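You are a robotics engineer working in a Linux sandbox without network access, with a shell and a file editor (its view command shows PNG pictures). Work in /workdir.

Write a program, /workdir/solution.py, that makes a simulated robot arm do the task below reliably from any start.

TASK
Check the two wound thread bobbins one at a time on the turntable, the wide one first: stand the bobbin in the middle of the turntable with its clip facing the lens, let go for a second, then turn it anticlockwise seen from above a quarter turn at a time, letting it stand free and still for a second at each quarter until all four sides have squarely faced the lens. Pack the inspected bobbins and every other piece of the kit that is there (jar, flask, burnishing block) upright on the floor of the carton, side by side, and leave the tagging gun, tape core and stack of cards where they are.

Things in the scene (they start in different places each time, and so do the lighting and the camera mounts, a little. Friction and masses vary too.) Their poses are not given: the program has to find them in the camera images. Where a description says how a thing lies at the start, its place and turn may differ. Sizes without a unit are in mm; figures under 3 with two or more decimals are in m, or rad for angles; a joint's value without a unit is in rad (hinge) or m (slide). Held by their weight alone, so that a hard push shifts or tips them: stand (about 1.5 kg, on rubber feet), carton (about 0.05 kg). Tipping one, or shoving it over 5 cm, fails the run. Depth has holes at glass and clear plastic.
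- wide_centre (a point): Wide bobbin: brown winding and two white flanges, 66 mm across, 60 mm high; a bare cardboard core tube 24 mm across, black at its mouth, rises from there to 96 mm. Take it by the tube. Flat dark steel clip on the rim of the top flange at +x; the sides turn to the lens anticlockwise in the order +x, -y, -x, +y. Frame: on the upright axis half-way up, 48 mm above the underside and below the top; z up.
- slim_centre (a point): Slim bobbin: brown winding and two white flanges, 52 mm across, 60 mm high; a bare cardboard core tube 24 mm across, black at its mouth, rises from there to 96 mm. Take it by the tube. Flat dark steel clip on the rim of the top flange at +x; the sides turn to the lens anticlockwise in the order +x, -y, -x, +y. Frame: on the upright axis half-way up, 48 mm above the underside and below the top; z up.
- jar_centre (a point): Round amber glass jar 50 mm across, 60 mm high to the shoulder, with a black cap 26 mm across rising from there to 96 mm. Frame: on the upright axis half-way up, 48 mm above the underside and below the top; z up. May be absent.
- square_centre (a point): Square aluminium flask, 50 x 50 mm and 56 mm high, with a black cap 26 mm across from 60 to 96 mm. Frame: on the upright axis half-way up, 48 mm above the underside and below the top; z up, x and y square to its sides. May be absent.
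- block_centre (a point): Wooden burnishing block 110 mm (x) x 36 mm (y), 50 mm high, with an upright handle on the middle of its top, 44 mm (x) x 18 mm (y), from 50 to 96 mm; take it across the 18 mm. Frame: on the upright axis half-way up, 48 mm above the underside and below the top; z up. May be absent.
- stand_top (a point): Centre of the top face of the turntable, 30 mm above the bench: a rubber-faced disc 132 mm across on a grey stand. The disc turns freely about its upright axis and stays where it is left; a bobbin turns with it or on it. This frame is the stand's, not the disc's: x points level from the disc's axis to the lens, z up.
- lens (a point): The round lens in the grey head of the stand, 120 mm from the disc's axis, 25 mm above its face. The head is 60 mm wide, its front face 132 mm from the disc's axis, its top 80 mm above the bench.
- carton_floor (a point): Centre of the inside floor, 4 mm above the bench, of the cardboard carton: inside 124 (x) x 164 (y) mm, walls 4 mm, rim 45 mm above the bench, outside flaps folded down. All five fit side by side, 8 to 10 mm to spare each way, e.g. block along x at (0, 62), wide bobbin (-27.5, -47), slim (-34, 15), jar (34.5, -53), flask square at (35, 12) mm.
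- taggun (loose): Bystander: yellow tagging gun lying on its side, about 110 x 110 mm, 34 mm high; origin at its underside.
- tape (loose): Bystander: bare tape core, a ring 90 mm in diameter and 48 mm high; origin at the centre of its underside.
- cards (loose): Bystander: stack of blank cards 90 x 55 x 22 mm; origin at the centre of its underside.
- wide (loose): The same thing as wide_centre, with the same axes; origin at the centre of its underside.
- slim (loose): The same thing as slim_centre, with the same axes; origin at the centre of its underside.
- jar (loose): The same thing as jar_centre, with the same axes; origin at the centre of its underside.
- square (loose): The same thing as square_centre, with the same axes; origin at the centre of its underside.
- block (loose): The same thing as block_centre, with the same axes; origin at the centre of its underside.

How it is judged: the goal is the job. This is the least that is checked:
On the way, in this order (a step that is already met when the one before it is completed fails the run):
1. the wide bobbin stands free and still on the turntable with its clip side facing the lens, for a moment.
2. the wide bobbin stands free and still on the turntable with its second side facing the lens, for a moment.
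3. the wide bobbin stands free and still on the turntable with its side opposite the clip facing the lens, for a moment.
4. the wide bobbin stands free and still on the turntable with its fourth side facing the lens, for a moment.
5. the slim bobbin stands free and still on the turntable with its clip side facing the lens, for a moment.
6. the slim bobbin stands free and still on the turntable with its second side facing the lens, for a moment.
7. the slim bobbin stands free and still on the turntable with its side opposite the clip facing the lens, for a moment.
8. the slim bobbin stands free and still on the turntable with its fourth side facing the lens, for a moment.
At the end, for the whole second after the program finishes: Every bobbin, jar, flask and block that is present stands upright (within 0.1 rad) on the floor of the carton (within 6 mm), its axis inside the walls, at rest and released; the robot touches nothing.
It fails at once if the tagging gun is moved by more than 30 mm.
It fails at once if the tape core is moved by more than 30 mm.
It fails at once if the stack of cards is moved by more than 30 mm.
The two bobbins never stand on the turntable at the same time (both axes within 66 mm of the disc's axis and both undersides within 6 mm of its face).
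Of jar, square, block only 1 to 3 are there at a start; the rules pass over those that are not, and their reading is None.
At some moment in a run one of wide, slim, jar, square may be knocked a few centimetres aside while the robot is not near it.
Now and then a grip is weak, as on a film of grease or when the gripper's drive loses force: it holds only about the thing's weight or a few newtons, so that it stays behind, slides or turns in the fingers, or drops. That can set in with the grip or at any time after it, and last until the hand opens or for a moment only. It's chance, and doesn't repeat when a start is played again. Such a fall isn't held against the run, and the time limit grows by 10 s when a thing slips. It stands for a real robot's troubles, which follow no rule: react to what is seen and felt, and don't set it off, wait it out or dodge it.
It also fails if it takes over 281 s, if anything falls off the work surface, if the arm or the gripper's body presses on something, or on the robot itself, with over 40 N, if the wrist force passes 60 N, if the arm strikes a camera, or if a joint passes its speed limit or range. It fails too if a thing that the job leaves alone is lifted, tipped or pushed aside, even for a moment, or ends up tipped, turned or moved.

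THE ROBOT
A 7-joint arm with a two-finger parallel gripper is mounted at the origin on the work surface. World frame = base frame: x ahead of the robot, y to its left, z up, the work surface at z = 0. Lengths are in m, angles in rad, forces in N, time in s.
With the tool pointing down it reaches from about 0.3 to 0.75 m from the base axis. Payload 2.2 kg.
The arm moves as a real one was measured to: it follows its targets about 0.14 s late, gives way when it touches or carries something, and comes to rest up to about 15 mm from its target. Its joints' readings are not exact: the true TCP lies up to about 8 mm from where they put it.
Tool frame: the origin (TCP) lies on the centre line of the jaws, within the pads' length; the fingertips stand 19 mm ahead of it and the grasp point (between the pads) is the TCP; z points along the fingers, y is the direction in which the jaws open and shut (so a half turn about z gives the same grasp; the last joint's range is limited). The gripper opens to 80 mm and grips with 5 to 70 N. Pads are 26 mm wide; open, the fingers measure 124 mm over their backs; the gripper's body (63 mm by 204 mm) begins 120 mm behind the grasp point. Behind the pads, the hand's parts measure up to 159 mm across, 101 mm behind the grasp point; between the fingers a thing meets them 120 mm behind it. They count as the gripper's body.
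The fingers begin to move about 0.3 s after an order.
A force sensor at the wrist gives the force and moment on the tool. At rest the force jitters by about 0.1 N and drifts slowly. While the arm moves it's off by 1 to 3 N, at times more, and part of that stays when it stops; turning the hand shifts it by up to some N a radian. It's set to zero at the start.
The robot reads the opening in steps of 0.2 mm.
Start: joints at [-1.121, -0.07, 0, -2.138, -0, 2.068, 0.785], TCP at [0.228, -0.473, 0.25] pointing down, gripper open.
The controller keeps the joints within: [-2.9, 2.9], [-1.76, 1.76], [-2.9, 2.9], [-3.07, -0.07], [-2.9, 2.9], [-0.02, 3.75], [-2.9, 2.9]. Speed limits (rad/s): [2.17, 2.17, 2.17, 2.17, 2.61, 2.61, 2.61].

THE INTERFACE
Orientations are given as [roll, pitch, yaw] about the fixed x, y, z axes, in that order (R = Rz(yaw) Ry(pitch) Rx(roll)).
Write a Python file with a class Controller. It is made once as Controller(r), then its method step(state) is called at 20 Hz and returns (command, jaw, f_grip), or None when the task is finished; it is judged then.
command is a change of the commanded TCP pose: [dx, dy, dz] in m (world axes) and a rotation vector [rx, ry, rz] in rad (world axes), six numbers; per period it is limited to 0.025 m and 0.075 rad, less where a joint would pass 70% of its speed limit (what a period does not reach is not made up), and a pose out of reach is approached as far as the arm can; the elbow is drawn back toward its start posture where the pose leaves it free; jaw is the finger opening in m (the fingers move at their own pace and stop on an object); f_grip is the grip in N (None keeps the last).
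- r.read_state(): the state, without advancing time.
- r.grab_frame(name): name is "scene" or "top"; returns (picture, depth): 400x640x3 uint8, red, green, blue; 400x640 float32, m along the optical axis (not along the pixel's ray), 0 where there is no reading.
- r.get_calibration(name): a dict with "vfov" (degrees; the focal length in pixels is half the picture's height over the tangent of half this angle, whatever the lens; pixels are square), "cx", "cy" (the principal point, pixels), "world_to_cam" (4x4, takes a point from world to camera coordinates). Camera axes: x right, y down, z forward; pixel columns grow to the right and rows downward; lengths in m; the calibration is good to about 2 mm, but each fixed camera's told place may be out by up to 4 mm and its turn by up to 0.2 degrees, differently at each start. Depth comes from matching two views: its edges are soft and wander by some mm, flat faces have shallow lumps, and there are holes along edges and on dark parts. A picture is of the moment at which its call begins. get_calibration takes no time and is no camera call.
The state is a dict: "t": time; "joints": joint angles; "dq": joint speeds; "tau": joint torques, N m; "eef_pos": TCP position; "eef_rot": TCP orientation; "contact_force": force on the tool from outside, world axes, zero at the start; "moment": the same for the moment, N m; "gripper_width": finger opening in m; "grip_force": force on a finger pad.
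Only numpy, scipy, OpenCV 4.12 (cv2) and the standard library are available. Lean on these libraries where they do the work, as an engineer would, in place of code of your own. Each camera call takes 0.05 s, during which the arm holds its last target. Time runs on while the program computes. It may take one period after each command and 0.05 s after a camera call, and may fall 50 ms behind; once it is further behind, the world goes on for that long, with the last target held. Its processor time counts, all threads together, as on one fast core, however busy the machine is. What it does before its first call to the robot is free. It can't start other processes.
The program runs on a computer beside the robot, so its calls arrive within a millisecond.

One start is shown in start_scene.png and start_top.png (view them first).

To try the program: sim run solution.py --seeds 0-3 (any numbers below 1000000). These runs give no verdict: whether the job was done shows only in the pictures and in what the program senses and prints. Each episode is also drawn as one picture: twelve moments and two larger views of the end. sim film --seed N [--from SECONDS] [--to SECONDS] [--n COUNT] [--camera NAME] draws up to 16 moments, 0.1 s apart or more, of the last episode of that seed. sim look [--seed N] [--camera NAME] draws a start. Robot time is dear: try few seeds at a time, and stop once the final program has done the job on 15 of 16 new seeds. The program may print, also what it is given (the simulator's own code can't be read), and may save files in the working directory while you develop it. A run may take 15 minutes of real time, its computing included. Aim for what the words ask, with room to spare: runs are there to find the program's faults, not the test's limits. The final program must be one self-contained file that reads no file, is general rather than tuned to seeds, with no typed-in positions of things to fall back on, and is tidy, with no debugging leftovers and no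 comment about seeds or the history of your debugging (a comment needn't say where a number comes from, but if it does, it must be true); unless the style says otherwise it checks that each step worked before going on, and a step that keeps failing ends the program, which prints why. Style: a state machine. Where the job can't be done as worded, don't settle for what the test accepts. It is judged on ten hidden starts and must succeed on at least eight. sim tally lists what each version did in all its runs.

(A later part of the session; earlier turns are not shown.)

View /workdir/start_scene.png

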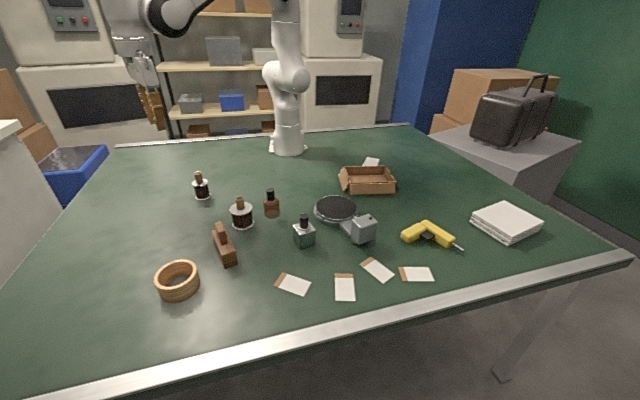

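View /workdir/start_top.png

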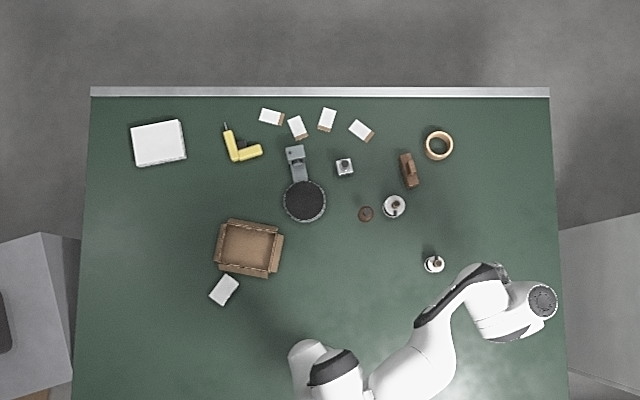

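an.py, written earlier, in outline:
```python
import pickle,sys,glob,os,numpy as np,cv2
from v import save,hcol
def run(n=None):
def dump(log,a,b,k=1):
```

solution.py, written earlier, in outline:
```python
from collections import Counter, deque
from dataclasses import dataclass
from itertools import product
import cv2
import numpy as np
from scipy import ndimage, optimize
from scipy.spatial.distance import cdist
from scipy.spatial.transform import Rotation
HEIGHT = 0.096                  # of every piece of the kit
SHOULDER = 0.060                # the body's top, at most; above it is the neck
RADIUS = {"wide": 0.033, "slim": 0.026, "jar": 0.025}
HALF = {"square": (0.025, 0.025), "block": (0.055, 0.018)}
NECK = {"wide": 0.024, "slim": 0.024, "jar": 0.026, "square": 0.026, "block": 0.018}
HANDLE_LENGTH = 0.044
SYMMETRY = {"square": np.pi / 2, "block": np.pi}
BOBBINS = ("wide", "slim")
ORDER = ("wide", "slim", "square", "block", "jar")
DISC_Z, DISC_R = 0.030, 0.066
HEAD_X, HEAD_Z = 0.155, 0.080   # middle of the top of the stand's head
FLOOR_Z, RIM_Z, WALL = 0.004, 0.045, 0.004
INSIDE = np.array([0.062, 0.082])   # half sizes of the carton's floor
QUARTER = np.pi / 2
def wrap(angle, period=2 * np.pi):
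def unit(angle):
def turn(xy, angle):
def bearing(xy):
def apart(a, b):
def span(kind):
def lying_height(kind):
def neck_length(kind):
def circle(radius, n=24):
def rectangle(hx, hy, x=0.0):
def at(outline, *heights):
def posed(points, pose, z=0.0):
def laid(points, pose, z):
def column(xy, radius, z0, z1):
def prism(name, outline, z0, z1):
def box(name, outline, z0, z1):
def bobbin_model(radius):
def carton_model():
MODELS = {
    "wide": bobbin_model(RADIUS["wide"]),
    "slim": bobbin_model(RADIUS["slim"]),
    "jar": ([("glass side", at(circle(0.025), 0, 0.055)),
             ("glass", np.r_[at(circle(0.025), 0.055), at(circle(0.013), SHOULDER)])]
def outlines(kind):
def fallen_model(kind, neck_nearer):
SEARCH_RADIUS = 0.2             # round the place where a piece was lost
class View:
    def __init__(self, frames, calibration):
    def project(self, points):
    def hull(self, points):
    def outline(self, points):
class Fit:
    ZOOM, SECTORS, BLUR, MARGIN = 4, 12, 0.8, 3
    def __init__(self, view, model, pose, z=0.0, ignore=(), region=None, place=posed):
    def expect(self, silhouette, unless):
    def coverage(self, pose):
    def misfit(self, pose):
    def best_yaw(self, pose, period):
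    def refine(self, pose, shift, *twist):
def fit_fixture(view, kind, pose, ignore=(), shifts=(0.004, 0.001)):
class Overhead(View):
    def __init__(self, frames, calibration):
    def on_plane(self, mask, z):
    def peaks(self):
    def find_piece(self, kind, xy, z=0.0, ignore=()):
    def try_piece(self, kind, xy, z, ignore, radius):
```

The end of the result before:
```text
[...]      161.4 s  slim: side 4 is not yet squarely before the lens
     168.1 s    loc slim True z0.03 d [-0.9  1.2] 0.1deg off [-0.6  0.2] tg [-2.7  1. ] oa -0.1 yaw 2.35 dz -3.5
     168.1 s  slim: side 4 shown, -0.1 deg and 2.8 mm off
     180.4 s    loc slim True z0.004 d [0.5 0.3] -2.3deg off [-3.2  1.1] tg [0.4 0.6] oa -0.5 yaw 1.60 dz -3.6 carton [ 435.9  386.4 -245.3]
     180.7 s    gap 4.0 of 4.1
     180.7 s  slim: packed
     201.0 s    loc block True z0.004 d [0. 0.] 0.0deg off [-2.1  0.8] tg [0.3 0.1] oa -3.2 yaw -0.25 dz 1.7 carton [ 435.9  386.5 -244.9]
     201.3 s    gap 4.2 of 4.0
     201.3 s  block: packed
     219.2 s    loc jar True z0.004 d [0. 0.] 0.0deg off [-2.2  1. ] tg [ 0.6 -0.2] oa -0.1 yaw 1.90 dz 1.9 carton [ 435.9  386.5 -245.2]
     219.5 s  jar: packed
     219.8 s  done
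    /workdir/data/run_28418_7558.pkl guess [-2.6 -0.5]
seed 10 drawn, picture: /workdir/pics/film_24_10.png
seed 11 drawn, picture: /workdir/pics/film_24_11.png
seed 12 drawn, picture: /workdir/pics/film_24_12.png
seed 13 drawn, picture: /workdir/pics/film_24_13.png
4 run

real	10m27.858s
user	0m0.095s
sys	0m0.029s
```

```bash
cd /workdir; cat > t7.py <<'E'
from an import *
import solution as S
tiles=[]
for n in sys.argv[1:]:
    log,fr,ev=run(n); T=np.array([l[0]['t'] for l in log]); prev=None
    print(n,'weak:',[(round(T[i],1),round(log[i][0]['grip_force']),round(log[i+4][0]['grip_force']),log[i][4][0]) for i in range(1,len(log)-4) if log[i][5] and log[i][0]['grip_force']<30 and not(log[i-1][5] and log[i-1][0]['grip_force']<30)])
    for t,e in ev:
        if not isinstance(e,tuple): continue
        q=[q for q in e[5] if q[0]==e[2]][0]
        if prev and prev[1]==e[2] and q[2]==.03:
            idx=[i for i in range(len(log)) if prev[0]<T[i]<t and log[i][5] and log[i][4][0]!='pick']
            if idx:
                a,b=log[idx[0]],log[idx[-1]]; hand=b[0]['eef_rot'][2]-a[0]['eef_rot'][2]; goal=b[1][3]-a[1][3]
                d=np.degrees(S.wrap(q[1][2]-prev[2]-hand))
                print('  %.0f %s clipdir %.0f  hand-goal %.1f seen-hand %.1f q7 %.2f'%(t,e[2],np.degrees(S.wrap(q[1][2])),np.degrees(S.wrap(hand-goal)),d,b[0]['joints'][6]))
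                f=fr[e[1]]; V=S.View([f[2:4]],f[4]); c=V.project(np.r_[q[1][:2],.09][None])[0].astype(int)-16
                im=cv2.resize(f[2][c[1]:c[1]+32,c[0]:c[0]+32],None,fx=5,fy=5,interpolation=cv2.INTER_CUBIC)
                for nm,P in S.MODELS[e[2]]:
                    if nm=='clip': cv2.polylines(im,[((V.hull(S.posed(P,q[1],.03))-c+.5)*5).astype(np.int32)],True,(255,0,0))
                cv2.putText(im,'%.1f'%d,(2,12),0,.45,(255,255,0)); tiles.append(im)
        prev=(t,e[2],q[1][2])
tiles+=[tiles[0]*0]*(-len(tiles)%10); save('o2.png',np.vstack([np.hstack(tiles[i:i+10]) for i in range(0,len(tiles),10)]))
E
python3 t7.py 28280 28310 28304 28418; python3 -c "
from an import *
log,fr,ev=run('28304'); plot(log,3,48)"
```

View /workdir/o2.png

View /workdir/o1.png

```text
28280 weak: [(np.float64(11.9), 29, 21, 'put_back'), (np.float64(22.6), 22, 7, 'put_back'), (np.float64(94.0), 30, 30, 'put_back')]
  39 wide clipdir -23  hand-goal 0.3 seen-hand 0.6 q7 0.68
  48 wide clipdir 69  hand-goal 0.2 seen-hand 2.8 q7 -1.59
  56 wide clipdir 155  hand-goal 0.2 seen-hand -0.9 q7 -2.46
  65 wide clipdir -112  hand-goal 0.2 seen-hand 1.7 q7 -2.53
  98 slim clipdir -29  hand-goal 0.6 seen-hand -4.9 q7 0.53
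  111 slim clipdir 68  hand-goal 0.5 seen-hand 1.6 q7 -0.19
  119 slim clipdir 158  hand-goal 0.1 seen-hand 1.9 q7 -1.87
  127 slim clipdir -113  hand-goal 0.2 seen-hand 1.3 q7 -2.48
28310 weak: []
  18 wide clipdir -35  hand-goal 0.4 seen-hand -2.7 q7 1.50
  27 wide clipdir 58  hand-goal 0.3 seen-hand 1.3 q7 -0.76
  35 wide clipdir 149  hand-goal 0.2 seen-hand 2.0 q7 -1.90
  43 wide clipdir -126  hand-goal 0.2 seen-hand -3.0 q7 -2.48
  78 slim clipdir -30  hand-goal -0.5 seen-hand 3.8 q7 0.84
  87 slim clipdir 55  hand-goal 0.2 seen-hand -1.6 q7 -1.27
  95 slim clipdir 149  hand-goal 0.2 seen-hand 1.5 q7 -2.25
  104 slim clipdir -124  hand-goal 0.3 seen-hand -1.5 q7 -2.50
28304 weak: [(np.float64(49.4), 19, 19, 'carry')]
  20 wide clipdir -21  hand-goal -0.1 seen-hand 2.2 q7 -1.72
  29 wide clipdir 70  hand-goal 0.2 seen-hand 2.7 q7 -2.48
  39 wide clipdir 151  hand-goal 0.1 seen-hand -5.8 q7 -2.62
  45 wide clipdir 160  hand-goal 0.6 seen-hand 2.2 q7 -1.95
  54 wide clipdir -119  hand-goal 0.4 seen-hand -6.5 q7 -2.48
  66 wide clipdir -112  hand-goal 0.8 seen-hand 0.1 q7 -0.16
  92 slim clipdir -31  hand-goal -0.3 seen-hand -8.2 q7 0.42
  100 slim clipdir -22  hand-goal 0.8 seen-hand 0.5 q7 -0.49
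  109 slim clipdir 71  hand-goal 0.2 seen-hand 3.7 q7 -1.91
  118 slim clipdir 151  hand-goal 0.3 seen-hand -6.5 q7 -2.60
  125 slim clipdir 159  hand-goal 0.7 seen-hand 1.1 q7 -1.96
  135 slim clipdir -111  hand-goal 0.2 seen-hand 1.9 q7 -2.49
28418 weak: [(np.float64(40.2), 9, 9, 'carry'), (np.float64(81.8), 13, 10, 'pick')]
  19 wide clipdir -18  hand-goal -0.5 seen-hand -1.4 q7 1.33
  28 wide clipdir 73  hand-goal 0.2 seen-hand -1.5 q7 -1.05
  37 wide clipdir 168  hand-goal 0.1 seen-hand 4.1 q7 -1.94
  45 wide clipdir -137  hand-goal 0.2 seen-hand -31.4 q7 -2.59
  58 wide clipdir -106  hand-goal 0.5 seen-hand -0.3 q7 -0.75
  100 wide clipdir -98  hand-goal 0.3 seen-hand 7.3 q7 2.17
  107 wide clipdir -107  hand-goal -0.6 seen-hand -0.5 q7 1.58
  136 slim clipdir -16  hand-goal -0.3 seen-hand 0.0 q7 0.77
  145 slim clipdir 77  hand-goal 0.2 seen-hand 2.5 q7 -1.47
  153 slim clipdir 161  hand-goal 0.1 seen-hand -2.8 q7 -2.32
  161 slim clipdir -98  hand-goal 0.2 seen-hand 8.3 q7 -2.57
  168 slim clipdir -106  hand-goal -0.8 seen-hand 0.4 q7 -1.54
```

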